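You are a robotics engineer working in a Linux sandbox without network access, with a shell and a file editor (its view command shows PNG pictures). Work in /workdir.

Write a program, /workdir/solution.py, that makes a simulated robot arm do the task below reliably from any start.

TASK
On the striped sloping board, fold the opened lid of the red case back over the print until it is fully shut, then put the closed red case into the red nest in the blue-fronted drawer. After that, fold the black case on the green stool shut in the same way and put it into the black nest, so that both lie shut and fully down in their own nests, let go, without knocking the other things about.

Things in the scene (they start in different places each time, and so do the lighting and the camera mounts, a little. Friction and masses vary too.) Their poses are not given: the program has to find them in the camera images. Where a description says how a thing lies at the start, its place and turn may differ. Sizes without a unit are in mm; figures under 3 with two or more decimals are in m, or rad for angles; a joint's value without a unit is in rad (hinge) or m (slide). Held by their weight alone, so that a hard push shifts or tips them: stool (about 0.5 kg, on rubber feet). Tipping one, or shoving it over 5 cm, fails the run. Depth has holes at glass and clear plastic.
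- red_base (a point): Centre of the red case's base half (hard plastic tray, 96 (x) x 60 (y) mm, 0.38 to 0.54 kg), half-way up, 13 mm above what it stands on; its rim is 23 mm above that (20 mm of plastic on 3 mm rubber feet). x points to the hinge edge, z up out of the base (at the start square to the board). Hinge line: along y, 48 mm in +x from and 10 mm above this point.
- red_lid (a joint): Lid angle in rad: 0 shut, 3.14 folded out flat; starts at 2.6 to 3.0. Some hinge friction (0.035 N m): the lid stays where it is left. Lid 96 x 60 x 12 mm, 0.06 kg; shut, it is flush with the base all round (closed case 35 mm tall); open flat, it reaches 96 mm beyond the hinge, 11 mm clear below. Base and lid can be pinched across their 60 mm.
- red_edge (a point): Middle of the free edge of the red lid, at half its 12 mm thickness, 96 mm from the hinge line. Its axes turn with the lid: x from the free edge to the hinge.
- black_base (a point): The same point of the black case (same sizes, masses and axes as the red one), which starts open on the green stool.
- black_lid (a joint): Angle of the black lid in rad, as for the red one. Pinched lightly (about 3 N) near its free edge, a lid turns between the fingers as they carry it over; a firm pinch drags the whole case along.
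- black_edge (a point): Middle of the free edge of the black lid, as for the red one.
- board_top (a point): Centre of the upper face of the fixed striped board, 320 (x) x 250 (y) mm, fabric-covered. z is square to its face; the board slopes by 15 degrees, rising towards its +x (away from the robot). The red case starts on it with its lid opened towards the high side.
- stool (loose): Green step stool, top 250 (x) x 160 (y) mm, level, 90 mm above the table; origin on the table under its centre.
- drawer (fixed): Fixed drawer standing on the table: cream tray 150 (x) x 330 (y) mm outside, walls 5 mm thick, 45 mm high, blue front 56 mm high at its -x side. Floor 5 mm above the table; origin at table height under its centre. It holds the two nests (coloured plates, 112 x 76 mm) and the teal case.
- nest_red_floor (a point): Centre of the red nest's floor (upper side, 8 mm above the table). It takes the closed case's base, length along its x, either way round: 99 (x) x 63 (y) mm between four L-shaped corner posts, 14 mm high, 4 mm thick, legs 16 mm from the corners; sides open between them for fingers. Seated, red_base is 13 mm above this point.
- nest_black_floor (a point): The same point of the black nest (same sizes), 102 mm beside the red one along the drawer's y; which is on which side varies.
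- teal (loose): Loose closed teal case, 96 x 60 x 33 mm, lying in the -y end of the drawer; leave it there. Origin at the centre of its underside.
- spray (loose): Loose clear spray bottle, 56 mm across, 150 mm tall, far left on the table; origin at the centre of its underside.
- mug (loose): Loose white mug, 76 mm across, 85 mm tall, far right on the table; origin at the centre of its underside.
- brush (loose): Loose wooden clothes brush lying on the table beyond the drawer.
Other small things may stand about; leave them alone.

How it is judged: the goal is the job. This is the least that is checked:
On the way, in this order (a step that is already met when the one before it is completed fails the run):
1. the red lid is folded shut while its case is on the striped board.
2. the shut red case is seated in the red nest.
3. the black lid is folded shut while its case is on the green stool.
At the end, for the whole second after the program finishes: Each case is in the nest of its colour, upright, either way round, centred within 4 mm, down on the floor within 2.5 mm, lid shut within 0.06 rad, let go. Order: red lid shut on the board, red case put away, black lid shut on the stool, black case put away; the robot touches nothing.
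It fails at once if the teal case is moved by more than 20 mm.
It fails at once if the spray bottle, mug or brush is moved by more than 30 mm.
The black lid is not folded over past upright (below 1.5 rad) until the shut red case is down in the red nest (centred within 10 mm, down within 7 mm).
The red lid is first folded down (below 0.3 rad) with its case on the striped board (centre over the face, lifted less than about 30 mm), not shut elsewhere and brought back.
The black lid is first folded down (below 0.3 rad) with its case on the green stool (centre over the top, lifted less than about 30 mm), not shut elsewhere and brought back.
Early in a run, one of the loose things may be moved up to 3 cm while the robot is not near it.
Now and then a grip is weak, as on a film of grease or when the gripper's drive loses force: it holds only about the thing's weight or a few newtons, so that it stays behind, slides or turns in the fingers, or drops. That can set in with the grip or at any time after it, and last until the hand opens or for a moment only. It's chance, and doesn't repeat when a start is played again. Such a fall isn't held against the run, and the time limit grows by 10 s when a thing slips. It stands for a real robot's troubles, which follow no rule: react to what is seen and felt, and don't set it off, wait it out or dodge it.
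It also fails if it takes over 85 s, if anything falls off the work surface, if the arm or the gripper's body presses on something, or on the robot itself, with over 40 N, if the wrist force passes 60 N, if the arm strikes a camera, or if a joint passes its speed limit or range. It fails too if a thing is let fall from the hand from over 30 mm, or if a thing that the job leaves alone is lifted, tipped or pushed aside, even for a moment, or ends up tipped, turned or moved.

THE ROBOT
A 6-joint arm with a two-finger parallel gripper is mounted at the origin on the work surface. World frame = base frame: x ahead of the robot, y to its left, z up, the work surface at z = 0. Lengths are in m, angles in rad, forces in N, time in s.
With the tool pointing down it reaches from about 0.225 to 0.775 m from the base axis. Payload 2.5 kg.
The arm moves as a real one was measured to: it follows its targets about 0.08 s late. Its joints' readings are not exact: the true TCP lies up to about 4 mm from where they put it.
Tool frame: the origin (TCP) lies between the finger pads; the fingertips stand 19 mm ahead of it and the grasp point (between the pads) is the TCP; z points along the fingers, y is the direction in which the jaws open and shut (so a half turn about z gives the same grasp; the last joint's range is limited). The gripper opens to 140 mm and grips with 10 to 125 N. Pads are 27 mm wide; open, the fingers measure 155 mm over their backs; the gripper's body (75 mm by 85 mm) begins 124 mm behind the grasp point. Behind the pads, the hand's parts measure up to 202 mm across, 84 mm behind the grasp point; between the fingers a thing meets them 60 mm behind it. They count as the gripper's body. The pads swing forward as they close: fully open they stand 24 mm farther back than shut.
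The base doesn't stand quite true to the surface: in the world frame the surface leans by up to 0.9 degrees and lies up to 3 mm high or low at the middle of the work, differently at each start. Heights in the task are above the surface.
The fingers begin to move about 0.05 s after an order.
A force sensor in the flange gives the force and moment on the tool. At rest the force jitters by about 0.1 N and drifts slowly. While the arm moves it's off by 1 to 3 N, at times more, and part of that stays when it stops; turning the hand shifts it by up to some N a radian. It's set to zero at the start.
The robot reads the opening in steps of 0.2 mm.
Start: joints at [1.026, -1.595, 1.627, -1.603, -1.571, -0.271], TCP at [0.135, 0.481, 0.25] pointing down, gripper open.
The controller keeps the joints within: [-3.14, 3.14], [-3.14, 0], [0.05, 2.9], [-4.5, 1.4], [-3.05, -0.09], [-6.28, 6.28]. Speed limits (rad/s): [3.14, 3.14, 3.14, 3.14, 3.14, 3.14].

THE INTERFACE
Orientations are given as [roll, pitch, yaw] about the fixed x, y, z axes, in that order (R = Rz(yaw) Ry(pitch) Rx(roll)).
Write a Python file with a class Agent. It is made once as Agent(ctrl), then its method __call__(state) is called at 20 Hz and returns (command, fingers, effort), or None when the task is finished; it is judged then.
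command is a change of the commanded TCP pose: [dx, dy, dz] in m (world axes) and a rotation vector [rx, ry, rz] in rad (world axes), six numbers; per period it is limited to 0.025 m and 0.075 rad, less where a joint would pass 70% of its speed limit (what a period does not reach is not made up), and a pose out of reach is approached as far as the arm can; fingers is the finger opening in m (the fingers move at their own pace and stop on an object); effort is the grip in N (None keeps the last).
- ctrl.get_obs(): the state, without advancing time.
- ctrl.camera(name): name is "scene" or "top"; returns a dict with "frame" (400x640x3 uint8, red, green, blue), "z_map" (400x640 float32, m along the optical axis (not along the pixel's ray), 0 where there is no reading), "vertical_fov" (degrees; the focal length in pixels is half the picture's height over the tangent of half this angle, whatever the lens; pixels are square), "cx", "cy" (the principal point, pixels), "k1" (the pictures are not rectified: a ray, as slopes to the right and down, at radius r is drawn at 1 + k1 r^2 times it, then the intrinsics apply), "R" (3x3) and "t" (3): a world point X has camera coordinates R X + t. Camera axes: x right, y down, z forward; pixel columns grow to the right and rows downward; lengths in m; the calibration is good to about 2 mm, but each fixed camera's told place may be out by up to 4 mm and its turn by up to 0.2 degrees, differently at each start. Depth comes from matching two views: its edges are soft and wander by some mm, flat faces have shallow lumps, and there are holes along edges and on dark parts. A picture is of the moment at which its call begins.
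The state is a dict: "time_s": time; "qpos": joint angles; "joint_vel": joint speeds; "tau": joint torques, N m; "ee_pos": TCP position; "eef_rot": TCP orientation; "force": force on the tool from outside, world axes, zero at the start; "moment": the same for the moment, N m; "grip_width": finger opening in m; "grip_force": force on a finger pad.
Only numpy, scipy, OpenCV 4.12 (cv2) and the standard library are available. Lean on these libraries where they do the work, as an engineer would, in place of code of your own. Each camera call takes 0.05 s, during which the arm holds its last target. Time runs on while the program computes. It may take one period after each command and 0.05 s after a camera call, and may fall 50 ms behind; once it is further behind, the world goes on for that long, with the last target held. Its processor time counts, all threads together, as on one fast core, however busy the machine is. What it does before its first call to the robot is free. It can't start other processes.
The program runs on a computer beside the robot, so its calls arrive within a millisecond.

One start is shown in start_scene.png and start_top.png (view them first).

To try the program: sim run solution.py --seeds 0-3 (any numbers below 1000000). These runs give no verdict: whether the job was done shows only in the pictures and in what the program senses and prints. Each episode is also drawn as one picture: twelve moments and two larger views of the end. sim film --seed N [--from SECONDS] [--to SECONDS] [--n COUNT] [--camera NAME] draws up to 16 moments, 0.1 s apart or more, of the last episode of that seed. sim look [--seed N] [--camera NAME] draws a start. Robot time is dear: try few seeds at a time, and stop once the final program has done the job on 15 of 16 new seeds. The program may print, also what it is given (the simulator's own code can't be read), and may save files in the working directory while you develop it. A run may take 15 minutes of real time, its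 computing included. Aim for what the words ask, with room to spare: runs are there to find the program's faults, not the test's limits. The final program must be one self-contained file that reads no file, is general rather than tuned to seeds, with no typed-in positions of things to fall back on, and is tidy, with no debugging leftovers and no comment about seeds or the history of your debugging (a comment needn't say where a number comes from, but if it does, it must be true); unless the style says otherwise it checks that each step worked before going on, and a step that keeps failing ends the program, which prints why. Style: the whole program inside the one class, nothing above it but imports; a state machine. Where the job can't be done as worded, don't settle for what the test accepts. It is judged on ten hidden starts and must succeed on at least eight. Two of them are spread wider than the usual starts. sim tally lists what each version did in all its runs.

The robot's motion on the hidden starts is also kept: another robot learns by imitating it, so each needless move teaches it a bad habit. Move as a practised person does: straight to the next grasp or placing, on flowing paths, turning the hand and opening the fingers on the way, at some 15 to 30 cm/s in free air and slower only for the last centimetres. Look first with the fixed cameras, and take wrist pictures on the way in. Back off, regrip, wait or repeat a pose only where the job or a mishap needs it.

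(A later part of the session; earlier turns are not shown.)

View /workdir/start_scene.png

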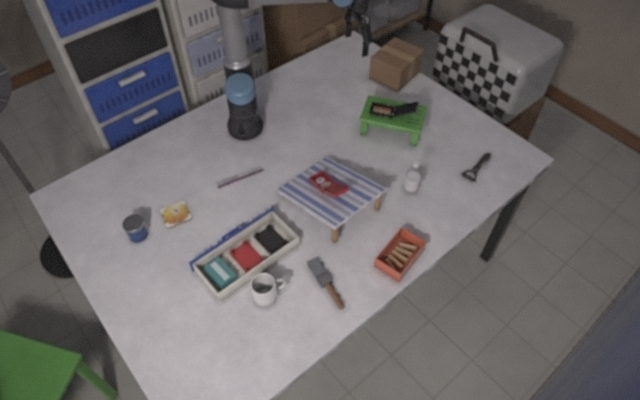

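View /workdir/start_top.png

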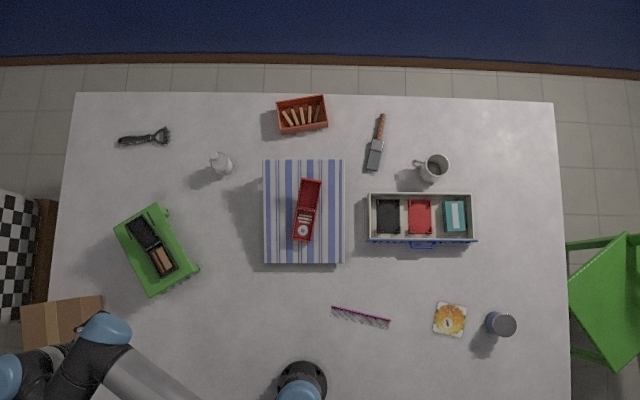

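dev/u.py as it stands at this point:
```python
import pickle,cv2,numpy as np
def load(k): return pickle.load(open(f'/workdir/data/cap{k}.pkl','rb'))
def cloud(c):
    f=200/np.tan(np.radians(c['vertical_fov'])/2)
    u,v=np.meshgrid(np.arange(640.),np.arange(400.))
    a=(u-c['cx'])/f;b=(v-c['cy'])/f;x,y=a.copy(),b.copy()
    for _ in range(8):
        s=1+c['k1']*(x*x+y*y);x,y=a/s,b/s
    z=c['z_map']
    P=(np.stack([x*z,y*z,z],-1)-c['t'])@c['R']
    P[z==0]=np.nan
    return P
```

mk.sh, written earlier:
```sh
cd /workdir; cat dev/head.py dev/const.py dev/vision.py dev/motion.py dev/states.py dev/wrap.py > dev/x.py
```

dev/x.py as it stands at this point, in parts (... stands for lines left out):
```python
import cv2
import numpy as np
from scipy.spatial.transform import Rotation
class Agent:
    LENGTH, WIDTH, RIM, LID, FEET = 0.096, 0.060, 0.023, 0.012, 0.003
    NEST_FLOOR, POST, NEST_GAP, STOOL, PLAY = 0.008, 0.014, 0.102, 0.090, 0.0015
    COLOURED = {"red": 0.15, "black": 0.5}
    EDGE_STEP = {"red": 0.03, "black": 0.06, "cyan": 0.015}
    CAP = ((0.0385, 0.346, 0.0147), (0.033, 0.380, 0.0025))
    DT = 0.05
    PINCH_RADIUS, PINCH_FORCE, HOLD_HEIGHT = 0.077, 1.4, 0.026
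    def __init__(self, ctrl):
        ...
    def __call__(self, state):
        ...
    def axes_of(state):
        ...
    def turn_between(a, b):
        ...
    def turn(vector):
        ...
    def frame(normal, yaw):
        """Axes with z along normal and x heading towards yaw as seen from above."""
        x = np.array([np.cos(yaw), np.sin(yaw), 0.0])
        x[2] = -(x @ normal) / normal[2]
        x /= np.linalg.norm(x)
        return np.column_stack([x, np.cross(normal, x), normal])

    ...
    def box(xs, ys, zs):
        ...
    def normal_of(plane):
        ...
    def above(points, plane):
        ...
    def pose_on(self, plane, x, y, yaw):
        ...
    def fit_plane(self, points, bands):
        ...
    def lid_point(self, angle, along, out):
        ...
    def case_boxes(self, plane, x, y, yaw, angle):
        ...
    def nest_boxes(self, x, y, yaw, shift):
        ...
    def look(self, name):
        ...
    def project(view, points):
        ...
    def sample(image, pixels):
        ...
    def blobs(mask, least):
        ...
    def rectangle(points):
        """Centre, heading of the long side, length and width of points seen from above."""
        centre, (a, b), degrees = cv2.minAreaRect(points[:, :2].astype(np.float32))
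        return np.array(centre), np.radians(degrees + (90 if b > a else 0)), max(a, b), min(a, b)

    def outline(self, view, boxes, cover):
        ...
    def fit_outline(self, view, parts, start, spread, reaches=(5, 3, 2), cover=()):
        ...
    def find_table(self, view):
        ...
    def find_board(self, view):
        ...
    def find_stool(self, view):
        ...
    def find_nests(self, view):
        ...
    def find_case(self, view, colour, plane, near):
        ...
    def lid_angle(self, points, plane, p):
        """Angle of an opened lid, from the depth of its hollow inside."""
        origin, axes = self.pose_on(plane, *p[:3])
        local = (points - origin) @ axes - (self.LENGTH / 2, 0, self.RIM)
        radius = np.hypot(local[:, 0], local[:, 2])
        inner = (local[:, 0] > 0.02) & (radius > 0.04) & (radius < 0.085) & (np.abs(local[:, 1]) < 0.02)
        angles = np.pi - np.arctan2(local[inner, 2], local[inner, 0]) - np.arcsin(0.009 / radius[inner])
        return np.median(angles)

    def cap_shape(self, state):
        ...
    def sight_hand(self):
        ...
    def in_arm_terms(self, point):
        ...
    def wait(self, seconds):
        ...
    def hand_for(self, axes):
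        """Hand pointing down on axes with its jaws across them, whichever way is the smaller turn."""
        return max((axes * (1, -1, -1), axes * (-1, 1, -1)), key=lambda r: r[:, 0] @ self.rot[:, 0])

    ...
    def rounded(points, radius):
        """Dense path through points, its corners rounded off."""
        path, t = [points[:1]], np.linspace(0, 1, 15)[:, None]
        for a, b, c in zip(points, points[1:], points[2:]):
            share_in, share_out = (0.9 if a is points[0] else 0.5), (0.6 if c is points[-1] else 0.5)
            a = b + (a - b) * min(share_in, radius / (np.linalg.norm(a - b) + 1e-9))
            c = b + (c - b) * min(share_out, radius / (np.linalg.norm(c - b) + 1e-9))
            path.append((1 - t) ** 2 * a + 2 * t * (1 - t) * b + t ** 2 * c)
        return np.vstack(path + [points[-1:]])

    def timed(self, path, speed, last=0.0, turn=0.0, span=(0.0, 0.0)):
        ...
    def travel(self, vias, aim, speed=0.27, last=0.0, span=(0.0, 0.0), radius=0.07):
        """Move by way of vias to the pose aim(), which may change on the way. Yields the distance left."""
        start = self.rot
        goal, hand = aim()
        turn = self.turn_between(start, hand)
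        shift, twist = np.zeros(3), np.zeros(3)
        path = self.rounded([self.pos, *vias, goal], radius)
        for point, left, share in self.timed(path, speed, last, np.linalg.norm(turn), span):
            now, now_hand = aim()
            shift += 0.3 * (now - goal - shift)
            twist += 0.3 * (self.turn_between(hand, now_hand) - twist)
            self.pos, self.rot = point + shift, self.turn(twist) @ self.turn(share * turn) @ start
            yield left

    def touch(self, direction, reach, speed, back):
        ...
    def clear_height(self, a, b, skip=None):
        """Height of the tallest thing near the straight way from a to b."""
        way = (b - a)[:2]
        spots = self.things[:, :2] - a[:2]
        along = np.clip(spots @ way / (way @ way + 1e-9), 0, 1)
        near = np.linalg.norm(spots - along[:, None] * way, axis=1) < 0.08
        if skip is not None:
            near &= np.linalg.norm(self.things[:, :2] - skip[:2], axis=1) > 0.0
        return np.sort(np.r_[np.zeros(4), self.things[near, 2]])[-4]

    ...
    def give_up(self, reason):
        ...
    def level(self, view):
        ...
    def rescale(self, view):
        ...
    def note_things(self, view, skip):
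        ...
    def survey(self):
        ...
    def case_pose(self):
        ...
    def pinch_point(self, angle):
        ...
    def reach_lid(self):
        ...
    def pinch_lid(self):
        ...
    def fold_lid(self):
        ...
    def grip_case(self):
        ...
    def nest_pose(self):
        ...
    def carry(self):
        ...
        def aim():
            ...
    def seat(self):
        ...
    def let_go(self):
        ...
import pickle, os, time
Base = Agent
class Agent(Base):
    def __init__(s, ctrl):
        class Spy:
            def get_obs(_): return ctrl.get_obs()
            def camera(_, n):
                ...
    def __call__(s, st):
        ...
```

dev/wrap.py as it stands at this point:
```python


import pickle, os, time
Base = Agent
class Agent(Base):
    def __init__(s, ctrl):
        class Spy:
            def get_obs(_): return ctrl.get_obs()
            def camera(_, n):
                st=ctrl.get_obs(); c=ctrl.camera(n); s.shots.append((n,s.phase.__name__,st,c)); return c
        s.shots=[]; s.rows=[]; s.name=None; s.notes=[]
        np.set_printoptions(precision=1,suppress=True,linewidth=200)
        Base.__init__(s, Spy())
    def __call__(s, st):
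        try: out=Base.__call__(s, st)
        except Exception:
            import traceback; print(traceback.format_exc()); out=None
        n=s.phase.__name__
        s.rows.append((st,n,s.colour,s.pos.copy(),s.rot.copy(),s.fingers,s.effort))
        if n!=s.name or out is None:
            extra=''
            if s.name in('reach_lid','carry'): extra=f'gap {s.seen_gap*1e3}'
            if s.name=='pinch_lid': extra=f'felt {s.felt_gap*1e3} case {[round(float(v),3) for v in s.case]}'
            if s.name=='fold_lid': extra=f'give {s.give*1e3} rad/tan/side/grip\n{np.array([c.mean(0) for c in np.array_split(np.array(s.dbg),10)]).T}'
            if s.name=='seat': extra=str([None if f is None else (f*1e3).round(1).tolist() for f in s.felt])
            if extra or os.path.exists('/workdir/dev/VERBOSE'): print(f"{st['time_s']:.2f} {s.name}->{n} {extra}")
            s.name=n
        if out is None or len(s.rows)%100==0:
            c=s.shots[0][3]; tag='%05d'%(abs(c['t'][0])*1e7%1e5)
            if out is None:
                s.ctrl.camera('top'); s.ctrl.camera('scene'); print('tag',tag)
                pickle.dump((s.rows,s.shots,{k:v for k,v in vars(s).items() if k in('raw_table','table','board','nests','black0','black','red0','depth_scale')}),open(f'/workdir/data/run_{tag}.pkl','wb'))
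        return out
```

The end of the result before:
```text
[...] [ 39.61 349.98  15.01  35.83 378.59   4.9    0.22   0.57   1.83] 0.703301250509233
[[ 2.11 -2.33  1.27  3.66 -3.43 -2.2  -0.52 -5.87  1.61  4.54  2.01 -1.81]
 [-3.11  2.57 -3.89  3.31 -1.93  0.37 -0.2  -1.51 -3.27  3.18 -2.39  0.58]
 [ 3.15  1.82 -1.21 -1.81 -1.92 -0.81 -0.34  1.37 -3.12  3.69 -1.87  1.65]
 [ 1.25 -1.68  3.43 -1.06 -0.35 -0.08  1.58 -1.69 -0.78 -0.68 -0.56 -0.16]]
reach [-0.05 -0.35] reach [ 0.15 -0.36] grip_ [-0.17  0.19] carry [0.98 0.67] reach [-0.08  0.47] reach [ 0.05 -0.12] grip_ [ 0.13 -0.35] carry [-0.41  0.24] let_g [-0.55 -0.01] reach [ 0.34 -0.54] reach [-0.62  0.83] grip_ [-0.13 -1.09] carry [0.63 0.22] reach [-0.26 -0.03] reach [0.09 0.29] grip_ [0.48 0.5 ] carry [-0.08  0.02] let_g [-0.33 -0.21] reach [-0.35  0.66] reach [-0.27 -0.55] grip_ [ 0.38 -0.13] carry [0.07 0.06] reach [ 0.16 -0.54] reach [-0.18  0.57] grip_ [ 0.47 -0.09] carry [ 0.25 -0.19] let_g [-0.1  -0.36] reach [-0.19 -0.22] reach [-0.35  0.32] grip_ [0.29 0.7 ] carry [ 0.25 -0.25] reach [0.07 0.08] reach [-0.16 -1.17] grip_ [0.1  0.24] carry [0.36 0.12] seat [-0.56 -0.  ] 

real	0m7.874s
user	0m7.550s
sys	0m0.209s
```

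```bash
cd /workdir; cat > solution.py <<'E'
import cv2
import numpy as np
from scipy.spatial.transform import Rotation


class Agent:
    """Folds the red and then the black case shut and seats each in its nest.

    A state machine. Each state is a generator that yields once per control period and
    returns the next state, or None when the program is over:

        survey -> reach_lid -> pinch_lid -> fold_lid -> clear_lid -> press_lid -> grip_case
               -> carry -> seat -> let_go -> reach_lid (next case) or withdraw

    A state whose check fails leads to stand_back -> find_again -> reach_lid or reach_case.

    A case's place is (x, y, yaw, lid angle) on a plane z = a x + b y + c, kept as (a, b, c).
    Its frame has the origin under the middle of the base and x towards the hinge.
    """

    DT = 0.05
    MAX_MISHAPS = 4

    # Sizes of the things.
    LENGTH, WIDTH, FEET, RIM, LID = 0.096, 0.060, 0.003, 0.023, 0.012
    NEST_FLOOR, POST, NEST_PITCH, STOOL = 0.008, 0.014, 0.102, 0.090

    # Sizes of the robot.
    MID_REACH = 0.5
    TIP = 0.017                     # fingertips ahead of the TCP at the opening used for pressing
    LEVER = 0.28                    # force sensor to fingertips
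    CAP = ((0.0396, 0.3500, 0.0150),    # rings of the wrist cap: radius, distance behind the TCP, slant
           (0.0358, 0.3786, 0.0049))

    # Colour scores: what counts as a case's colour, and the least step that counts as an edge.
    COLOURED = {"red": 0.15, "black": 0.5}
    EDGE_STEP = {"red": 0.03, "black": 0.06, "cyan": 0.015}

    # Handling.
    PINCH_RADIUS, PINCH_FORCE, GRIP_FORCE = 0.077, 2.6, 22.0
    AJAR = 0.25                     # lid angle at which the pinch hands over to the press
    HOVER = 0.072                   # fingertip height that clears a lid left ajar
    HOLD = 0.021                    # TCP above the feet of a held case
    CREEP, FELT, KNOCK = 0.012, 2.5, 14.0

    def __init__(self, ctrl):
        cv2.setNumThreads(1)
        self.ctrl = ctrl
        self.rays, self.depth_scale = None, 1.0
        self.seen_gap = np.zeros(2)     # where the camera sees the hand, less where the arm says it is
        self.felt_gap = np.zeros(3)     # where the case is felt, less where it was expected
        self.things = np.zeros((0, 3))
        self.forces = []
        self.pos = self.rot = None      # commanded pose
        self.fingers, self.effort = 0.14, 10.0
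        self.colour, self.mishaps = "red", 0
        self.phase = self.survey()

    def __call__(self, state):
        self.state = state
        self.forces = self.forces[-9:] + [np.array(state["force"])]
        if self.pos is None:
            self.pos, self.rot = np.array(state["ee_pos"]), self.axes_of(state)
        pos, rot = self.pos, self.rot
        while True:
            try:
                next(self.phase)
            except StopIteration as end:
                if end.value is None:
                    return None
                self.phase = end.value()
            else:
                return np.r_[self.pos - pos, self.turn_between(rot, self.rot)], self.fingers, self.effort

    # -------------------------------------------------------------------- states

    def survey(self):
        """Find the table, the board, the nests and the red case."""
        for _ in range(3):
            view = self.look()
            yield
            self.find_table(view)
            self.board, self.stool, self.nests = self.find_board(view), self.find_stool(view), self.find_nests(view)
            if self.board and self.stool and self.nests and self.find_open_case(view, *self.board):
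                self.note_things(view)
                return self.reach_lid
        return self.give_up("the board, the stool, the nests and the open case are not all to be seen")

    def reach_lid(self):
        """Bring the open fingers round the lid, near its free edge."""
        arrived = yield from self.reach(lambda: self.pinch_point(self.case[3]), 0.084)
        return self.pinch_lid if arrived else self.mishap("the hand met something on its way to the lid")

    def pinch_lid(self):
        """Close until one pad touches, centre the hand on the lid, and pinch it lightly."""
        self.fingers = self.WIDTH + 0.014
        yield from self.wait(0.15)
        self.free_force, self.free_moment = self.state["force"], self.state["moment"]
        while self.state["grip_force"] < 0.1 and self.fingers > self.WIDTH:
            self.fingers = max(self.fingers - 0.0015, self.WIDTH)
            yield
        if self.fingers > self.WIDTH:
            aside = np.sign(self.side_force()) * (self.state["grip_width"] - self.WIDTH) / 2
            self.felt_gap = self.felt_gap + aside * self.case_pose()[1][:, 1]
            self.pos, self.fingers = self.pinch_point(self.case[3]), self.WIDTH
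        yield from self.wait(0.15)
        for _ in range(12):
            if self.keep_pinch() > 0.75 * self.PINCH_FORCE:
                break
            yield
        return self.fold_lid if self.state["grip_force"] > 0.5 else self.mishap("the lid is not between the fingers")

    def fold_lid(self):
        """Carry the lid over its hinge, giving way to forces that would drag the case."""
        origin, axes = self.case_pose()
        hinge, across = origin + axes @ self.lid_point(0, 0, 0), axes[:, 1]
        path = np.array([self.pinch_point(a) for a in np.linspace(self.case[3], self.AJAR, 60)])
        give, empty = np.zeros(3), 0
        for point, left, _ in self.timed(path, 0.16):
            outward = self.state["ee_pos"] - hinge
            outward -= (outward @ across) * across
            outward /= np.linalg.norm(outward)
            give += 4e-5 * self.side_force() * across
            give += 1.2e-4 * ((self.state["force"] - self.free_force) @ outward) * outward
            self.pos = point + give
            self.keep_pinch()
            empty = empty + 1 if self.state["grip_force"] < 0.1 else 0
            if empty > 3 and left > 0.02:
                return self.mishap("the lid slipped out of the fingers")
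            yield
        self.felt_gap = self.felt_gap + (give @ across) * across
        return self.clear_lid

    def clear_lid(self):
        """Let go of the nearly shut lid and bring the fingertips together over its middle."""
        self.fingers = self.WIDTH + 0.008
        yield
        for left in self.travel([], lambda: (self.over_case(self.HOVER + self.TIP), self.rot)):
            if left < 0.001:
                self.fingers = 0.04
            yield
        together = yield from self.wait(0.4, lambda: self.state["grip_width"] < self.WIDTH - 0.004)
        return self.press_lid if together else self.mishap("the lid still stands up between the fingers")

    def press_lid(self):
        """Press the lid home. The height at which it stops shows that it is shut."""
        up, shut = self.case_pose()[1][:, 2], self.RIM + self.LID + self.TIP
        margin = 0.012 if self.mishaps else 0.007
        yield from self.travel([], lambda: (self.over_case(shut + margin), self.rot), last=self.CREEP)
        felt = yield from self.touch(-up, margin + 0.008, self.CREEP, 0.002)
        if felt is None:
            return self.mishap("there is no lid under the fingertips")
        error = (felt - self.over_case(shut)) @ up
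        if error > 0.008:
            return self.mishap("the lid does not go down")
        self.felt_gap = self.felt_gap + error * up
        return self.next_case if self.mishaps and self.lies_in_nest() else self.grip_case

    def grip_case(self):
        """Take base and lid together, across the middle."""
        up = self.case_pose()[1][:, 2]
        self.fingers = self.WIDTH + (0.018 if self.mishaps else 0.013)
        yield from self.wait(0.4, lambda: self.state["grip_width"] > self.WIDTH + 0.004)
        if self.mishaps:
            yield from self.touch(-up, (self.pos - self.over_case(self.HOLD)) @ up, 0.018, 0.001)
        else:
            yield from self.travel([], lambda: (self.over_case(self.HOLD), self.rot))
        self.hold = (self.pos - self.over_case(0)) @ up
        if self.hold > self.HOLD + 0.012:
            return self.mishap("there is no room for the fingers beside the case")
        self.fingers, self.effort = self.WIDTH - 0.015, self.GRIP_FORCE
        yield from self.wait(0.6, lambda: self.state["grip_force"] > 0.8 * self.GRIP_FORCE)
        return self.carry if self.holding() else self.mishap("the fingers have no firm hold on the case")

    def carry(self):
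        """Carry the case low over what lies between, and tip one corner into the nest."""
        self.tipped = self.nest_pose()[1] @ self.turn((0.17, -0.11, 0))
        self.inset = np.array([0.009, 0.005, 0.0])
        hand, goal = self.hand_for(self.tipped), self.entry_point()
        height = max(self.tallest(self.pos, goal, lifted=True) + self.hold + 0.03, self.pos[2] + 0.035)
        vias = [self.along_tool(self.pos, self.rot, height), np.append(goal[:2], height)]
        sighted = False
        for left in self.travel(vias, lambda: (self.entry_point(), hand), self.CREEP, (0.04, 0.05), 0.05):
            if not self.holding():
                return self.mishap("the case slipped in the fingers")
            if left < height - goal[2] + np.linalg.norm((goal - vias[0])[:2]) - 0.03 and self.knocked():
                return self.mishap("the case met something on its way to the nest")
            if left < 0.06 and not sighted:
                sighted = self.sight_hand() is not None
            yield
        return self.seat

    def seat(self):
        """Feel the low corner down into the nest and against two posts, then lay the case flat.

        The nest leaves less play than the camera and the arm are good for.
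        """
        axes = self.nest_pose()[1]
        x, y, z = axes.T
        tipped_at = yield from self.touch(-z, 0.018, self.CREEP, 0.0015)
        if tipped_at is None:
            return self.mishap("the nest is not felt under the case")
        for i, (way, beyond) in enumerate(((x, 0.013), (y, 0.009))):
            if (yield from self.touch(-way, self.inset[i] + beyond, 0.018, 0.001)) is None:
                self.inset[i] += 0.007
                retry = self.holding() and self.inset.sum() < 0.022
                return self.reenter if retry else self.mishap("the nest's posts are not felt")
        hand, turn, arm = self.rot, self.turn_between(self.tipped, axes), self.low_corner()
        corner = self.pos + arm
        for share in self.ease(np.linspace(0, 1, 11)[1:]):
            self.rot = self.turn(share * turn) @ hand
            self.pos = corner + share * 0.0005 * (x + y) - self.turn(share * turn) @ arm
            yield
            if self.knocked():
                return self.mishap("the case does not go flat in the nest")
        flat_at = yield from self.touch(-z, 0.010, self.CREEP, 0.0003)
        if flat_at is None or not self.holding():
            return self.mishap("the nest's floor is not felt")
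        corner_height = (tipped_at + arm - flat_at) @ z + self.hold
        if not 0.009 < corner_height < 0.016:
            return self.mishap("the case did not come down on the nest's floor")
        return self.let_go

    def reenter(self):
        """The low corner came down on a post: bring it in again further from that post."""
        yield from self.travel([self.pos + (0, 0, 0.01)], lambda: (self.entry_point(), self.rot), self.CREEP)
        return self.seat

    def let_go(self):
        self.fingers = self.WIDTH + 0.014
        free = yield from self.wait(0.6, lambda: self.state["grip_width"] > self.WIDTH + 0.005)
        return self.next_case if free else self.mishap("the fingers do not open")

    def next_case(self):
        """Look afresh for the black case, now that the red one is put away."""
        if self.colour == "black":
            return self.withdraw
        self.colour, self.mishaps, self.spot = "black", 0, self.stool[1]
        view = self.look()
        yield
        self.stool = self.find_stool(view) or self.stool
        if not self.find_open_case(view, *self.stool):
            return self.stand_back
        self.note_things(view)
        return self.reach_lid

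    def withdraw(self):
        goal = self.pos + (0, 0, 0.07)
        yield from self.travel([], lambda: (goal, self.rot))
        print("Both cases are shut and in their nests.")

    def mishap(self, reason):
        """Stop, note where the case was lost, and count the failure."""
        print(f"{self.state['time_s']:.1f} s, {self.colour} case: {reason}.")
        self.mishaps += 1
        self.reason, self.pos = reason, np.array(self.state["ee_pos"])
        self.spot = self.pos[:2]
        return self.stand_back

    def give_up(self, reason):
        print(f"Stopped at the {self.colour} case: {reason}.")

    def stand_back(self):
        """Set down what is still held and take the arm out of the camera's way."""
        if self.effort == self.GRIP_FORCE and abs(self.state["grip_width"] - self.WIDTH) < 0.006:
            yield from self.wait(0.2)
            yield from self.touch(np.array([0, 0, -1.0]), self.pos[2] - 0.015, 0.018, 0.001,
                                  lambda: self.state["grip_width"] < self.WIDTH - 0.006)
        if self.state["grip_width"] > self.WIDTH - 0.006:
            self.fingers = max(self.fingers, self.WIDTH + 0.016)
        self.effort = 10.0
        yield from self.wait(0.25)
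        bearing = np.arctan2(self.spot[1], self.spot[0])
        bearing += -0.8 if bearing > 0.45 else 0.7
        goal = np.array([0.3 * np.cos(bearing), 0.3 * np.sin(bearing), max(self.pos[2], 0.27)])
        hand = self.hand_for(self.frame(np.array([0, 0, 1.0]), np.arctan2(self.rot[1, 0], self.rot[0, 0])))
        yield from self.travel([self.along_tool(self.pos, self.rot, goal[2])], lambda: (goal, hand), span=(0.07, 0))
        if self.mishaps > self.MAX_MISHAPS:
            return self.give_up(f"too many mishaps, the last being that {self.reason}")
        return self.find_again

    def find_again(self):
        """Find the case wherever it now lies and take up the job from there."""
        for _ in range(3):
            yield from self.wait(0.1)
            if self.find_lost_case(self.look()):
                return self.reach_lid if self.case[3] > 0.5 else self.reach_case
        return self.give_up("it is not to be seen lying the right way up")

    def reach_case(self):
        """Bring the fingertips over a case that is shut or only ajar."""
        arrived = yield from self.reach(lambda: self.over_case(self.HOVER + self.TIP), 0.04)
        return self.press_lid if arrived else self.mishap("the hand met something on its way to the case")

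    # ------------------------------------------------------------ places to go to

    def arm_pose(self, plane, place):
        """Origin and axes of something the camera saw, as the arm's readings would put it.

        The gap seen at the wrist grows a little towards the table, as part of it is the camera's aim.
        """
        origin, axes = self.pose_on(plane, *place[:3])
        return origin - np.append(1.15 * self.seen_gap, 0), axes

    def case_pose(self):
        origin, axes = self.arm_pose(self.plane, self.case)
        return origin + self.felt_gap, axes

    def nest_pose(self):
        return self.arm_pose(self.table + (0, 0, self.NEST_FLOOR), self.nests[self.colour])

    def over_case(self, height):
        origin, axes = self.case_pose()
        return origin + height * axes[:, 2]

    def pinch_point(self, angle):
        origin, axes = self.case_pose()
        return origin + axes @ (self.lid_point(angle, self.PINCH_RADIUS, self.LID / 2) + (0, 0, 0.003))

    def low_corner(self):
        """From the TCP to the point of the tipped case's lowest corner that meets the posts' top edges."""
        return self.tipped @ (-self.LENGTH / 2, -self.WIDTH / 2, self.FEET + 0.007 - self.hold)

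    def entry_point(self):
        origin, axes = self.nest_pose()
        corner = self.inset + (-self.LENGTH / 2, -self.WIDTH / 2, self.POST + 0.005)
        return origin + axes @ corner - self.low_corner()

    def lies_in_nest(self):
        origin, axes = self.nest_pose()
        centre, case_axes = self.case_pose()
        offset = np.abs((centre - origin) @ axes)
        return (offset < (0.004, 0.004, 0.0045)).all() and case_axes[:, 2] @ axes[:, 2] > np.cos(0.07)

    def hand_for(self, axes):
        """Hand pointing down on axes with its jaws across them, whichever way is the smaller turn."""
        return max((axes * (1, -1, -1), axes * (-1, 1, -1)), key=lambda hand: hand[:, 0] @ self.rot[:, 0])

    def tallest(self, a, b, lifted=False):
        """Height of the tallest thing near the straight way from a to b."""
        if lifted:
            origin, axes = self.pose_on(self.plane, *self.case[:3])
            local = (self.things - origin) @ axes - (self.LENGTH / 2, 0, 0)
            self.things = self.things[(np.abs(local[:, :2]) > (0.14, 0.07)).any(1) | (local[:, 2] < 0.006)]
        way, spots = (b - a)[:2], self.things[:, :2] - a[:2]
        along = np.clip(spots @ way / (way @ way + 1e-9), 0, 1)
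        near = np.linalg.norm(spots - along[:, None] * way, axis=1) < 0.085
        return np.sort(np.r_[np.zeros(4), self.things[near, 2]])[-4]

    # --------------------------------------------------------------------- touch

    def holding(self):
        return abs(self.state["grip_width"] - self.WIDTH) < 0.005 and self.state["grip_force"] > self.GRIP_FORCE / 2

    def force_step(self):
        """Change of the force over the last few periods, in which the sensor's offset cancels."""
        return self.forces[-1] - np.median(self.forces, axis=0)

    def knocked(self):
        return np.linalg.norm(self.force_step()) > self.KNOCK

    def side_force(self):
        """Force on the fingertips along the hinge, from the moment, which is the steadier reading."""
        return (self.state["moment"] - self.free_moment) @ self.case_pose()[1][:, 0] / self.LEVER

    def keep_pinch(self):
        """The least grip is too firm for the lid, so trim the opening instead. Returns the pinch felt."""
        pinch = self.state["grip_force"] - abs(self.side_force()) / 2
        step = np.clip(3e-5 * (pinch - self.PINCH_FORCE), -1e-4, 1e-4)
        self.fingers = max(self.fingers + step, self.WIDTH - 0.001)
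        return pinch

    def touch(self, direction, reach, speed, back, lost=lambda: False):
        """Creep along direction until something is felt, then ease back. Returns where, or None."""
        self.forces = self.forces[-1:]
        for _ in range(int(np.ceil(reach / (speed * self.DT)))):
            self.pos = self.pos + direction * speed * self.DT
            yield
            if lost():
                break
            if self.force_step() @ direction < -self.FELT:
                felt = self.pos + direction * ((self.state["ee_pos"] - self.pos) @ direction)
                self.pos = felt - back * direction
                yield from self.wait(0.15)
                return felt
        return None

    # -------------------------------------------------------------------- motion

    def wait(self, seconds, done=lambda: False):
        for _ in range(round(seconds / self.DT)):
            if done():
                break
            yield
        return done()

    def reach(self, target, opening):
        """Go over everything and down on target(), looking again on the way in. False if knocked."""
        self.felt_gap = np.zeros(3)
        hand = self.hand_for(self.case_pose()[1])
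        over = target() - 0.07 * hand[:, 2]
        height = max(over[2], self.tallest(self.pos, over) + 0.05)
        vias = [self.along_tool(over, hand, height)]
        if self.pos[2] < height - 0.05:
            vias.insert(0, np.append(self.pos[:2], height))
        looks, facing = [0.06, 0.2], np.diag(self.case_pose()[1].T @ hand).round()
        for left in self.travel(vias, lambda: (target(), self.case_pose()[1] * facing), span=(0.07, 0.06)):
            if self.knocked():
                return False
            if left < 0.3:
                self.fingers, self.effort = opening, 10.0
            if looks and left < looks[-1]:
                looks.pop()
                self.follow_case(self.sight_hand())
            yield
        return True

    def travel(self, vias, aim, last=0.0, span=(0.0, 0.0), radius=0.06):
        """Move by way of vias to the pose aim(), which may change on the way. Yields the distance left."""
        start, (goal, hand) = self.rot, aim()
        turn = self.turn_between(start, hand)
        shift, twist = np.zeros(3), np.zeros(3)
        path = self.rounded([self.pos, *vias, goal], radius)
        for point, left, share in self.timed(path, 0.27, last, np.linalg.norm(turn), span):
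            now, now_hand = aim()
            shift += 0.3 * (now - goal - shift)
            twist += 0.3 * (self.turn_between(hand, now_hand) - twist)
            self.pos, self.rot = point + shift, self.turn(twist) @ self.turn(share * turn) @ start
            yield left

    @staticmethod
    def rounded(points, radius):
        """Dense path through points, its corners rounded off."""
        path, t = [points[:1]], np.linspace(0, 1, 15)[:, None]
        for a, b, c in zip(points, points[1:], points[2:]):
            a = b + (a - b) * min(0.5, radius / (np.linalg.norm(a - b) + 1e-9))
            c = b + (c - b) * min(0.5, radius / (np.linalg.norm(c - b) + 1e-9))
            path.append((1 - t) ** 2 * a + 2 * t * (1 - t) * b + t ** 2 * c)
        return np.vstack(path + [points[-1:]])

    def timed(self, path, speed, last=0.0, turn=0.0, span=(0.0, 0.0)):
        """Points of a path, one per period, with the distance left and the share of the turn made.

        The path ends at the speed last. The turn leaves out the lengths span at its two ends.
        """
        arc = np.r_[0, np.cumsum(np.linalg.norm(np.diff(path, axis=0), axis=1) + 1e-9)]
        s, step = np.linspace(0, arc[-1], 200, retstep=True)
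        first, end = min(span[0], 0.25 * s[-1]), max(s[-1] - span[1], 0.6 * s[-1])
        share = self.ease(np.clip((s - first) / (end - first), 0, 1))
        turn_rate, speeding, slowing = 1.2, 0.6, 0.35
        limit = np.minimum(speed, turn_rate * step / (turn * np.gradient(share) + 1e-12))
        limit = np.minimum.reduce([limit, np.sqrt(2 * speeding * s), np.sqrt(last ** 2 + 2 * slowing * (s[-1] - s))])
        times = np.r_[0, np.cumsum(2 * step / (limit[1:] + limit[:-1]))]
        for t in np.linspace(0, times[-1], int(np.ceil(times[-1] / self.DT)) + 1)[1:]:
            at = np.interp(t, times, s)
            yield np.array([np.interp(at, arc, axis) for axis in path.T]), s[-1] - at, np.interp(at, s, share)

    # ------------------------------------------------------------ finding things

    def find_table(self, view):
        """Fit the table, and scale the depth so that the table lies at zero in the middle of the work."""
        def fit():
            points = view["points"][::3, ::3].reshape(-1, 3)
            near = (np.abs(points[:, 2]) < 0.025) & (np.hypot(points[:, 0], points[:, 1]) < 0.9)
            return self.fit_plane(points[near], (0.012, 0.007, 0.006))

        eye = view["eye"]
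        scale = float(eye[2] / (eye[2] - fit() @ (self.MID_REACH, 0, 1)))
        self.depth_scale *= scale
        view["points"] = eye + (view["points"] - eye) * scale
        self.table = fit()

    def find_board(self, view):
        """Plane and middle of the striped board: the raised patch that has the most blue on it."""
        height = self.above(view["points"], self.table)
        raised = (height > 0.03) & (height < 0.16) & (view["green"] < 0.06)
        patches = self.blobs(cv2.erode(raised.astype(np.uint8), np.ones((3, 3))), 2000)
        if not patches:
            return None
        face = max(patches, key=lambda patch: (view["blue"][patch] > 0.1).sum())
        case = cv2.dilate((view["red"] > self.COLOURED["red"]).astype(np.uint8), np.ones((5, 5)))
        case = cv2.morphologyEx(case, cv2.MORPH_CLOSE, np.ones((13, 13)))
        points = view["points"][face & (case == 0)]
        return self.fit_plane(points, (0.015, 0.008, 0.006)), np.median(points[:, :2], axis=0)

    def find_stool(self, view):
        """Plane and middle of the stool's top."""
        points = view["points"][view["green"] > 0.08]
        points = points[np.abs(self.above(points, self.table) - self.STOOL) < 0.012]
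        points = points[np.hypot(points[:, 0], points[:, 1]) < 0.9]
        return (self.table + (0, 0, self.STOOL), np.median(points[:, :2], axis=0)) if len(points) > 500 else None

    def find_nests(self, view):
        """Place (x, y, yaw) of each nest, from the red plate and the black one beside it."""
        height = self.above(view["points"], self.table)
        for patch in self.blobs((view["red"] > self.COLOURED["red"]) & (height < 0.025), 400):
            centre, yaw, length, width = self.rectangle(view["points"][patch])
            if abs(length - 0.112) > 0.025 or abs(width - 0.076) > 0.02:
                continue
            yaw = (yaw + np.pi / 2) % np.pi - np.pi / 2
            dark = {}
            for shift in (-self.NEST_PITCH, self.NEST_PITCH):
                plate = self.nest_boxes(*centre, yaw, shift)[0]
                dark[shift] = self.sample(view["black"], self.project(view, (plate + plate.mean(0)) / 2)).mean()
            shift = max(dark, key=dark.get)
            origin, axes = self.pose_on(self.table, *centre, yaw)
            front = self.box((-0.08, -0.066), (-0.2, 0.2), (0, 0.056)) @ axes.T + origin
            parts = [("red", lambda p: self.nest_boxes(*p, 0)), ("black", lambda p: self.nest_boxes(*p, shift))]
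            p, agree = self.fit_outline(view, parts, (*centre, yaw), (0.03, 0.03, 0.3), cover=[front])
            if dark[shift] > 0.3 and agree > 45:
                return {"red": p, "black": p + shift * np.array([-np.sin(p[2]), np.cos(p[2]), 0])}
        return None

    def coloured_patches(self, view, where, least):
        mask = ((view[self.colour] > self.COLOURED[self.colour]) & where).astype(np.uint8)
        mask = cv2.morphologyEx(mask, cv2.MORPH_CLOSE, np.ones((5, 5)))
        return self.blobs(cv2.morphologyEx(mask, cv2.MORPH_OPEN, np.ones((3, 3))), least)

    def find_open_case(self, view, plane, middle):
        """Find the opened case that stands on plane, not far from middle."""
        height = self.above(view["points"], plane)
        near = (np.abs(view["points"][..., 0] - middle[0]) < 0.26) & (np.abs(view["points"][..., 1] - middle[1]) < 0.26)
        patches = self.coloured_patches(view, near & (height > 0.004) & (height < 0.12), 300)
        if not patches:
            return False
        points = view["points"][max(patches, key=np.sum) & (height > 0.004)]
        place = self.best_guess(view, plane, points, (2.6, 2.8, 3.0))[1]
        for reaches in ((5, 3), (2, 2)):
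            place[3] = self.lid_angle(points, plane, place)
            place, agree = self.fit_case(view, plane, place, reaches)
        self.plane, self.case = plane, place
        return agree > 30

    def find_lost_case(self, view):
        """Find the case near self.spot: standing with its lid at any angle, or shut and leaning."""
        cloud = view["points"]
        height = self.above(cloud, self.table)
        to_nest = np.min([np.linalg.norm(cloud[..., :2] - nest[:2], axis=2) for nest in self.nests.values()], axis=0)
        where = (height > np.where(to_nest < 0.075, 0.026, 0.012)) & (height < 0.26) & (view["green"] < 0.04)
        patches = self.coloured_patches(view, where & (np.hypot(cloud[..., 0], cloud[..., 1]) > 0.2), 250)
        if not patches:
            return False
        patch = min(patches, key=lambda p: np.linalg.norm(np.nanmean(cloud[p], axis=0)[:2] - self.spot))
        points = cloud[patch & where]
        inner = cv2.erode(patch.astype(np.uint8), np.ones((7, 7))) > 0
        around = cloud[cv2.dilate(patch.astype(np.uint8), np.ones((17, 17))) > patch]
        guesses = []
        if (inner & where).sum() > 60:
            top = self.fit_plane(cloud[inner & where], (0.012, 0.008))
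            plane = top - (0, 0, (self.RIM + self.LID) / self.normal_of(top)[2])
            if self.normal_of(top)[2] > 0.75:
                misfit, place = self.best_guess(view, plane, points, (0.0,))
                guesses.append((misfit + 0.0005, place, plane))
        if np.nanmedian(to_nest[patch]) > 0.07:
            for plane in (self.board[0], self.stool[0], self.table):
                if (np.abs(self.above(around, plane)) < 0.006).mean() > 0.15:
                    guesses.append((*self.best_guess(view, plane, points, np.linspace(0, np.pi, 22)), plane))
        if not guesses:
            return False
        misfit, place, self.plane = min(guesses, key=lambda guess: guess[0])
        self.case, agree = self.fit_case(view, self.plane, place)
        return misfit < 0.006 and agree > 15

    def best_guess(self, view, plane, points, angles):
        """Of both ways round and the given lid angles, the place that best fits the points, with its misfit."""
        centre, heading, _, _ = self.rectangle(points)
        guesses = []
        for yaw in (heading, heading + np.pi):
            origin, axes = self.pose_on(plane, *centre, yaw)
            ends = np.percentile((points - origin) @ axes[:, 0], (1, 99))
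            for angle in angles:
                beyond = max(0.0, *(self.lid_point(angle, self.LENGTH, out)[0] - self.LENGTH / 2 for out in (0, self.LID)))
                place = np.array([*(origin + (ends.mean() - beyond / 2) * axes[:, 0])[:2], yaw, angle])
                guesses.append((self.misfit(view, plane, place, points), place))
        return min(guesses, key=lambda guess: guess[0])

    def misfit(self, view, plane, place, points):
        """How far the points lie outside a case at place, plus how far the camera sees through it."""
        outside, through = [], []
        for corners in self.case_boxes(plane, *place):
            edges = corners[[4, 2, 1]] - corners[0]
            inside = np.clip((points - corners[0]) @ edges.T / (edges ** 2).sum(1), 0, 1) @ edges + corners[0]
            outside.append(np.linalg.norm(points - inside, axis=1))
            spots = corners.mean(0) + 0.7 * (corners - corners.mean(0))
            through.append(spots[:, 2] - self.sample(view["points"], self.project(view, spots))[0, :, 2] - 0.006)
        return np.min(outside, axis=0).clip(0, 0.02).mean() + np.nan_to_num(through).clip(0, 0.02).mean()

    def lid_angle(self, points, plane, place):
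        """Angle of an opened lid, from the depth of its hollow inside."""
        origin, axes = self.pose_on(plane, *place[:3])
        local = (points - origin) @ axes - self.lid_point(0, 0, 0)
        radius = np.hypot(local[:, 0], local[:, 2])
        inner = (local[:, 0] > 0.02) & (radius > 0.04) & (radius < 0.085) & (np.abs(local[:, 1]) < 0.02)
        angles = np.pi - np.arctan2(local[inner, 2], local[inner, 0]) - np.arcsin(0.009 / radius[inner])
        return np.median(angles) if len(angles) > 20 else place[3]

    def fit_case(self, view, plane, place, reaches=(5, 3, 2)):
        model = lambda p: self.case_boxes(plane, *p)
        return self.fit_outline(view, [(self.colour, model)], place, (0.03, 0.03, 0.2, 0.015), reaches)

    def follow_case(self, view):
        """Take up a new place if the case has clearly been moved since it was found."""
        place, agree = self.fit_case(view, self.plane, self.case, (12, 6, 3, 2))
        if agree > 25 and np.linalg.norm(place[:2] - self.case[:2]) > 0.005:
            if agree > 1.5 * self.fit_case(view, self.plane, self.case, (1,))[1] + 5:
                self.case = place

    def note_things(self, view):
        points = view["points"][::2, ::2].reshape(-1, 3)
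        self.things = np.vstack([self.things, points[(points[:, 2] > 0.02) & (points[:, 2] < 0.2)]])

    def sight_hand(self):
        """Take a picture. Where it shows the wrist's blue cap tells how camera and arm disagree."""
        cap = self.cap_shape(self.ctrl.get_obs())
        view = self.look()
        gap, agree = self.fit_outline(view, [("cyan", lambda p: cap + (*p, 0))], self.seen_gap, (0.01, 0.01))
        if agree >= 18:
            self.seen_gap = gap
        return view

    # ------------------------------------------------------------------ pictures

    def look(self):
        """A picture from the top camera, with its world points (NaN without depth) and colour scores."""
        view = dict(self.ctrl.camera("top"))
        rows, cols = view["z_map"].shape
        view["f"] = rows / 2 / np.tan(np.radians(view["vertical_fov"]) / 2)
        if self.rays is None:
            u, v = np.meshgrid(np.arange(cols) - view["cx"], np.arange(rows) - view["cy"])
            u, v = (u / view["f"]).astype(np.float32), (v / view["f"]).astype(np.float32)
            scale = np.ones_like(u)
            for _ in range(6):
                scale = 1 + np.float32(view["k1"]) * (u ** 2 + v ** 2) / scale ** 2
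            self.rays = cv2.transform(np.dstack([u / scale, v / scale, np.ones_like(u)]), view["R"].T)
        view["eye"] = (-view["R"].T @ view["t"]).astype(np.float32)
        depth = np.where(view["z_map"] > 0, view["z_map"] * self.depth_scale, np.float32(np.nan))
        view["points"] = self.rays * depth[..., None] + view["eye"]
        light = np.median(view["frame"][rows // 3::4, cols // 4:-cols // 4:4, 1])
        r, g, b = cv2.split(view["frame"] / np.float32(light))
        view.update(red=r - g - np.abs(g - b), green=g - np.maximum(r, b), blue=b - r,
                    cyan=np.minimum(g, b) - r, black=1 - np.maximum(np.maximum(r, g), b))
        return view

    @staticmethod
    def project(view, points):
        p = points @ view["R"].T + view["t"]
        slopes = p[..., :2] / p[..., 2:]
        slopes = slopes * (1 + view["k1"] * (slopes ** 2).sum(-1, keepdims=True))
        return slopes * view["f"] + (view["cx"], view["cy"])

    @staticmethod
    def sample(image, pixels):
        pixels = np.array(pixels, np.float32, ndmin=3)
        return cv2.remap(image, pixels, None, cv2.INTER_LINEAR, borderMode=cv2.BORDER_REPLICATE)

    @staticmethod
    def blobs(mask, least):
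        count, labels, stats, _ = cv2.connectedComponentsWithStats(mask.astype(np.uint8))
        return [labels == i for i in range(1, count) if stats[i, cv2.CC_STAT_AREA] >= least]

    def outline(self, view, solids, cover):
        """Visible silhouette of convex solids: its points as weights over their corners, and outward normals."""
        pixels = self.project(view, solids).astype(np.float32)
        hulls = [cv2.convexHull(p, returnPoints=False).ravel() for p in pixels]
        shapes = [p[hull] for p, hull in zip(pixels, hulls)]
        shapes += [cv2.convexHull(self.project(view, solid).astype(np.float32)) for solid in cover]
        weights, normals = [], []
        for k, hull in enumerate(hulls):
            for i, j in zip(hull, np.roll(hull, -1)):
                edge = pixels[k, j] - pixels[k, i]
                length = float(np.hypot(*edge))
                normal, count = np.array([edge[1], -edge[0]]) / length, int(length / 2)
                for s in (np.arange(count) + 0.5) / max(count, 1):
                    probe = (pixels[k, i] + s * edge + 0.3 * normal).tolist()
                    if all(cv2.pointPolygonTest(shape, probe, False) < 0 for shape in shapes):
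                        weights.append(np.zeros(pixels.shape[:2]))
                        weights[-1][k, [i, j]] = 1 - s, s
                        normals.append(normal)
        weights, normals = np.reshape(weights, (len(weights), -1)), np.array(normals)
        points = weights @ solids.reshape(-1, 3)
        beside = self.sample(view["points"], self.project(view, points) + 2 * normals)[0]
        hidden = beside[:, 2] > points[:, 2] + 0.06
        return weights[~hidden], normals[~hidden]

    def fit_outline(self, view, parts, start, spread, reaches=(5, 3, 2), cover=()):
        """Move a model's silhouette onto the picture's colour edges, searching reaches pixels in turn.

        parts are pairs of a colour and a function from the parameters to solids; spread is how far
        the parameters may be from start. Returns them and the number of edge points that agree.
        """
        p, agree, stiffness = np.array(start, float), 0, np.diag(1 / np.square(spread))
        for reach in reaches:
            steps = np.arange(-reach - 1, reach + 1.1, 0.5)
            rows, gaps = [], []
            for colour, model in parts:
                weights, normals = self.outline(view, model(p), cover)
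                if not len(weights):
                    return p, 0
                pixels, *moved = [self.project(view, weights @ model(p + nudge).reshape(-1, 3))
                                  for nudge in 1e-4 * np.eye(len(p) + 1, len(p), -1)]
                profile = self.sample(view[colour], pixels[:, None] + steps[:, None] * normals[:, None])
                profile = np.maximum.accumulate(profile[:, ::-1], axis=1)[:, ::-1]
                fall, middle = profile[:, :-2] - profile[:, 2:], steps[1:-1]
                share = fall ** 2 * (np.abs(middle - middle[fall.argmax(1), None]) < 1.3) + 1e-9
                clear = fall.max(1) > self.EDGE_STEP[colour]
                gaps.append((share @ middle / share.sum(1))[clear])
                rows.append(((moved - pixels) * normals).sum(2).T[clear] / 1e-4)
            rows, gaps, step = np.vstack(rows), np.concatenate(gaps), np.zeros(len(p))
            for scale in (reach, reach / 2, 0.7, 0.7):
                trust = 1 / (1 + ((gaps - rows @ step) / scale) ** 2)
                step = np.linalg.solve((rows.T * trust) @ rows + stiffness,
                                       rows.T @ (trust * gaps) + stiffness @ (start - p))
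            p += step
            agree = int((np.abs(gaps - rows @ step) < 1).sum())
        return p, agree

    # -------------------------------------------------------------------- shapes

    def lid_point(self, angle, along, out):
        """Case-frame place of a point of the lid: along from the hinge, out from the lid's rim."""
        c, s = np.cos(angle), np.sin(angle)
        return np.array([self.LENGTH / 2 - along * c + out * s, 0.0, self.RIM + along * s + out * c])

    def case_boxes(self, plane, x, y, yaw, angle):
        origin, axes = self.pose_on(plane, x, y, yaw)
        sides = (-self.WIDTH / 2, self.WIDTH / 2)
        base = self.box((-self.LENGTH / 2, self.LENGTH / 2), sides, (self.FEET, self.RIM))
        lid = [self.lid_point(angle, along, out) + (0, side, 0)
               for along in (0, self.LENGTH) for side in sides for out in (0, self.LID)]
        return np.array([base, lid]) @ axes.T + origin

    def nest_boxes(self, x, y, yaw, shift):
        """Plate and corner posts of the nest that lies shift to the left of the given place."""
        origin, axes = self.pose_on(self.table, x, y, yaw)
        posts = (self.NEST_FLOOR, self.NEST_FLOOR + self.POST)
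        boxes = [self.box((-0.056, 0.056), (-0.038, 0.038), (0.005, self.NEST_FLOOR))]
        boxes += [self.box((i * 0.0335, i * 0.0535), (j * 0.0155, j * 0.0355), posts)
                  for i in (-1, 1) for j in (-1, 1)]
        return (np.array(boxes) + (0, shift, 0)) @ axes.T + origin

    def cap_shape(self, state):
        """The wrist's blue cap: a cone on the tool axis that does not turn with the last joint."""
        axes = self.axes_of(state) @ self.turn((0, 0, -state["qpos"][5]))
        around = np.linspace(0, 2 * np.pi, 20, endpoint=False)
        c, s = np.cos(around), np.sin(around)
        rings = [np.c_[radius * c, radius * s, slant * c - back] for radius, back, slant in self.CAP]
        return np.vstack(rings)[None] @ axes.T + state["ee_pos"]

    # ------------------------------------------------------------------ geometry

    @staticmethod
    def ease(share):
        return share ** 2 * (3 - 2 * share)

    @staticmethod
    def turn(vector):
        return Rotation.from_rotvec(vector).as_matrix()

    @staticmethod
    def turn_between(a, b):
        return Rotation.from_matrix(b @ a.T).as_rotvec()

    @staticmethod
    def axes_of(state):
        return Rotation.from_euler("xyz", state["eef_rot"]).as_matrix()

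    @staticmethod
    def along_tool(point, hand, height):
        """The point at height on the hand's axis through point."""
        return point + hand[:, 2] * (height - point[2]) / hand[2, 2]

    @staticmethod
    def box(xs, ys, zs):
        return np.array([(x, y, z) for x in xs for y in ys for z in zs])

    @staticmethod
    def rectangle(points):
        """Centre, heading of the long side, length and width of points seen from above."""
        centre, (a, b), degrees = cv2.minAreaRect(points[:, :2].astype(np.float32))
        return np.array(centre), np.radians(degrees + (90 if b > a else 0)), max(a, b), min(a, b)

    @staticmethod
    def frame(normal, yaw):
        """Axes with z along normal and x heading towards yaw as seen from above."""
        x = np.array([np.cos(yaw), np.sin(yaw), 0.0])
        x[2] = -(x @ normal) / normal[2]
        x /= np.linalg.norm(x)
        return np.column_stack([x, np.cross(normal, x), normal])

    @staticmethod
    def normal_of(plane):
        normal = np.array([-plane[0], -plane[1], 1.0])
        return normal / np.linalg.norm(normal)

    @staticmethod
    def above(points, plane):
        a, b, c = plane.tolist()
        return points[..., 2] - a * points[..., 0] - b * points[..., 1] - c

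    def pose_on(self, plane, x, y, yaw):
        return np.array([x, y, plane @ (x, y, 1.0)]), self.frame(self.normal_of(plane), yaw)

    def fit_plane(self, points, bands):
        """Least squares, keeping only the points within each of the narrowing bands in turn."""
        keep = points
        for band in (*bands, np.inf):
            plane = np.linalg.lstsq(np.c_[keep[:, :2], np.ones(len(keep))], keep[:, 2], rcond=None)[0]
            keep = points[np.abs(self.above(points, plane)) < band]
        return plane
E
cat > dev/wrap.py <<'E'


import pickle, os, time
Base = Agent
class Agent(Base):
    def __init__(s, ctrl):
        class Spy:
            def get_obs(_): return ctrl.get_obs()
            def camera(_, n):
                st=ctrl.get_obs(); c=ctrl.camera(n); s.shots.append((n,s.phase.__name__,st,c,s.colour,getattr(s,'case',None),getattr(s,'plane',None))); return c
        s.shots=[]; s.rows=[]; s.name=None; s.line=''
        np.set_printoptions(precision=1,suppress=True,linewidth=200)
        Base.__init__(s, Spy())
    def touch(s,d,*a):
        f=yield from Base.touch(s,d,*a)
        if s.phase.__name__=='seat':
            o,A=s.nest_pose()
            k=np.abs(d@A).argmax()
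            s.line+=' none' if f is None else ' %s%.1f'%('xyz'[k],((f+s.low_corner()-o)@A+(.0495,.0315,0))[k]*1e3 if abs(s.rot[:,2]@A[:,2])<.999 else ((f-o)@A[:,2]-s.hold)*1e3)
        return f
    def follow_case(s,v):
        c=s.case; Base.follow_case(s,v)
        if s.case is not c: print('  followed',(s.case-c)*1e3)
    def __call__(s, st):
        try: out=Base.__call__(s, st)
        except Exception:
            import traceback; print(traceback.format_exc()); out=None
        n=s.phase.__name__
        s.rows.append((st,n,s.colour,s.pos.copy(),s.rot.copy(),s.fingers,s.effort))
        if n!=s.name or out is None:
            if s.name in('reach_lid','reach_case'): s.line+=f' {s.colour} {[round(float(v),3) for v in s.case]} gap{s.seen_gap*1e3}'
            if s.name=='carry': s.line+=f' gap{s.seen_gap*1e3}'
            if s.name in('pinch_lid','press_lid'): s.line+=f' felt{s.felt_gap@s.case_pose()[1]*1e3}'
            if (n in('next_case','stand_back') or out is None) and s.line: print(f"  {st['time_s']:.1f}{s.line}"); s.line=''
            if n=='withdraw' and s.line: print(f"  {st['time_s']:.1f}{s.line}"); s.line=''
            s.name=n
        if out is None:
            c=s.shots[0][3]; tag='%05d'%(abs(c['t'][0])*1e7%1e5)
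            s.ctrl.camera('top'); s.ctrl.camera('scene'); print('tag',tag)
            pickle.dump((s.rows,s.shots,{k:v for k,v in vars(s).items() if k in('table','board','stool','nests','depth_scale')}),open(f'/workdir/data/run_{tag}.pkl','wb'))
        return out
E
echo 'cd /workdir; cat solution.py dev/wrap.py $1 > dev/x.py' > dev/mk.sh
cat > dev/tv.py <<'E'
import sys,time;sys.path[:0]=['dev','.']
from u import *
from solution import *
np.set_printoptions(precision=4,suppress=True,linewidth=200)
class C:
    def camera(s,n): return s.v
for k in range(12):
    a=Agent(C());a.ctrl.v=load(k)['cams'][0]['top'];t0=time.process_time()
    v=a.look();a.find_table(v);a.board,a.stool,a.nests=a.find_board(v),a.find_stool(v),a.find_nests(v)
    print(k,a.nests['red'],end=' ')
    for c,sup in(('red',a.board),('black',a.stool)):
        a.colour=c;ok=a.find_open_case(v,*sup);p=a.case;ag=a.fit_case(v,a.plane,p,(1,))[1];t1=time.process_time()
        a.spot=p[:2];ok2=a.find_lost_case(v);print(ok,p,ag,ok2,((a.case-p)*1e3).round(),round(t1-t0,3),end=' | ');t0=time.process_time()
    print()
E
OMP_NUM_THREADS=1 python3 dev/tv.py
```

```text
0 [ 0.5938 -0.2311 -0.0187] True [0.4368 0.0553 6.234  2.9111] 80 True [-1. -0.  5. 80.] 0.07 | True [0.4649 0.3162 2.5416 2.654 ] 81 True [ 0. -0. -7. 39.] 0.015 | 
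1 [ 0.5196 -0.2834  0.0266] True [0.5514 0.1504 6.0124 2.6474] 76 True [ -2.   1.  17. 190.] 0.064 | True [0.3827 0.4344 0.2301 2.6757] 67 True [-1. -0.  5. 17.] 0.018 | 
2 [ 0.4698 -0.1707 -0.0371] True [0.4351 0.1428 6.1599 2.8988] 74 True [-1. -0.  7. 91.] 0.057 | True [0.4071 0.4336 0.0495 2.9328] 60 True [-0.  0. 13. 60.] 0.017 | 
3 [ 0.6059 -0.1648 -0.0571] True [0.4373 0.1665 0.0911 2.7667] 78 True [-1. -0.  8. 73.] 0.059 | True [0.3944 0.4254 5.969  2.7899] 71 True [-0.  0.  9. 49.] 0.015 | 
4 [ 0.5792 -0.2642 -0.0979] True [0.4944 0.0113 5.9784 2.7049] 77 True [ -2.   0.   7. 136.] 0.058 | True [0.4651 0.2515 1.2664 2.7912] 62 True [ 0.  1. -1. 53.] 0.016 | 
5 [ 0.426  -0.2171  0.0169] True [0.5707 0.0247 0.0314 2.7889] 71 True [-0.  1. -6. 52.] 0.062 | True [0.5091 0.3305 4.8294 2.9096] 69 True [ -0.   1.  19. 231.] 0.015 | 
6 [ 0.5928 -0.3367 -0.131 ] True [0.5323 0.0247 6.0242 2.7671] 75 True [-0.  1. -4. 72.] 0.058 | True [0.3941 0.4155 6.0152 2.7487] 60 True [  1.  -0. -43.  92.] 0.015 | 
7 [ 0.541  -0.3194 -0.0847] True [0.5419 0.0409 6.2058 2.6793] 77 True [ -2.   0.   4. 161.] 0.051 | True [0.4809 0.3401 3.6633 2.8784] 67 True [  3.  -2. -48. 113.] 0.015 | 
8 [ 0.4541 -0.187  -0.013 ] True [0.4746 0.1576 6.18   2.9279] 80 True [-0.  0.  5. 65.] 0.055 | True [0.4514 0.4679 3.7755 2.5798] 58 True [  2.   2. -12.  99.] 0.018 | 
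9 [ 0.506  -0.3702  0.0027] True [ 0.4269 -0.0054  6.0053  2.8804] 74 True [ -1.  -0.   6. 111.] 0.051 | True [0.5887 0.2648 1.9656 2.7566] 73 True [ -0.   1. -13.  87.] 0.014 | 
10 [ 0.5538 -0.2309  0.0842] True [0.4694 0.1549 0.2521 2.8935] 79 True [-0. -0. 10. 99.] 0.062 | True [0.434  0.4408 5.1935 2.713 ] 73 True [  0.   1.  21. 124.] 0.017 | 
11 [ 0.5164 -0.2419  0.1292] True [0.531  0.1    0.027  2.7465] 76 True [-1. -0. 11. 93.] 0.06 | True [0.4166 0.4842 4.2645 2.828 ] 70 True [ 0.  0.  1. 10.] 0.015 |
```

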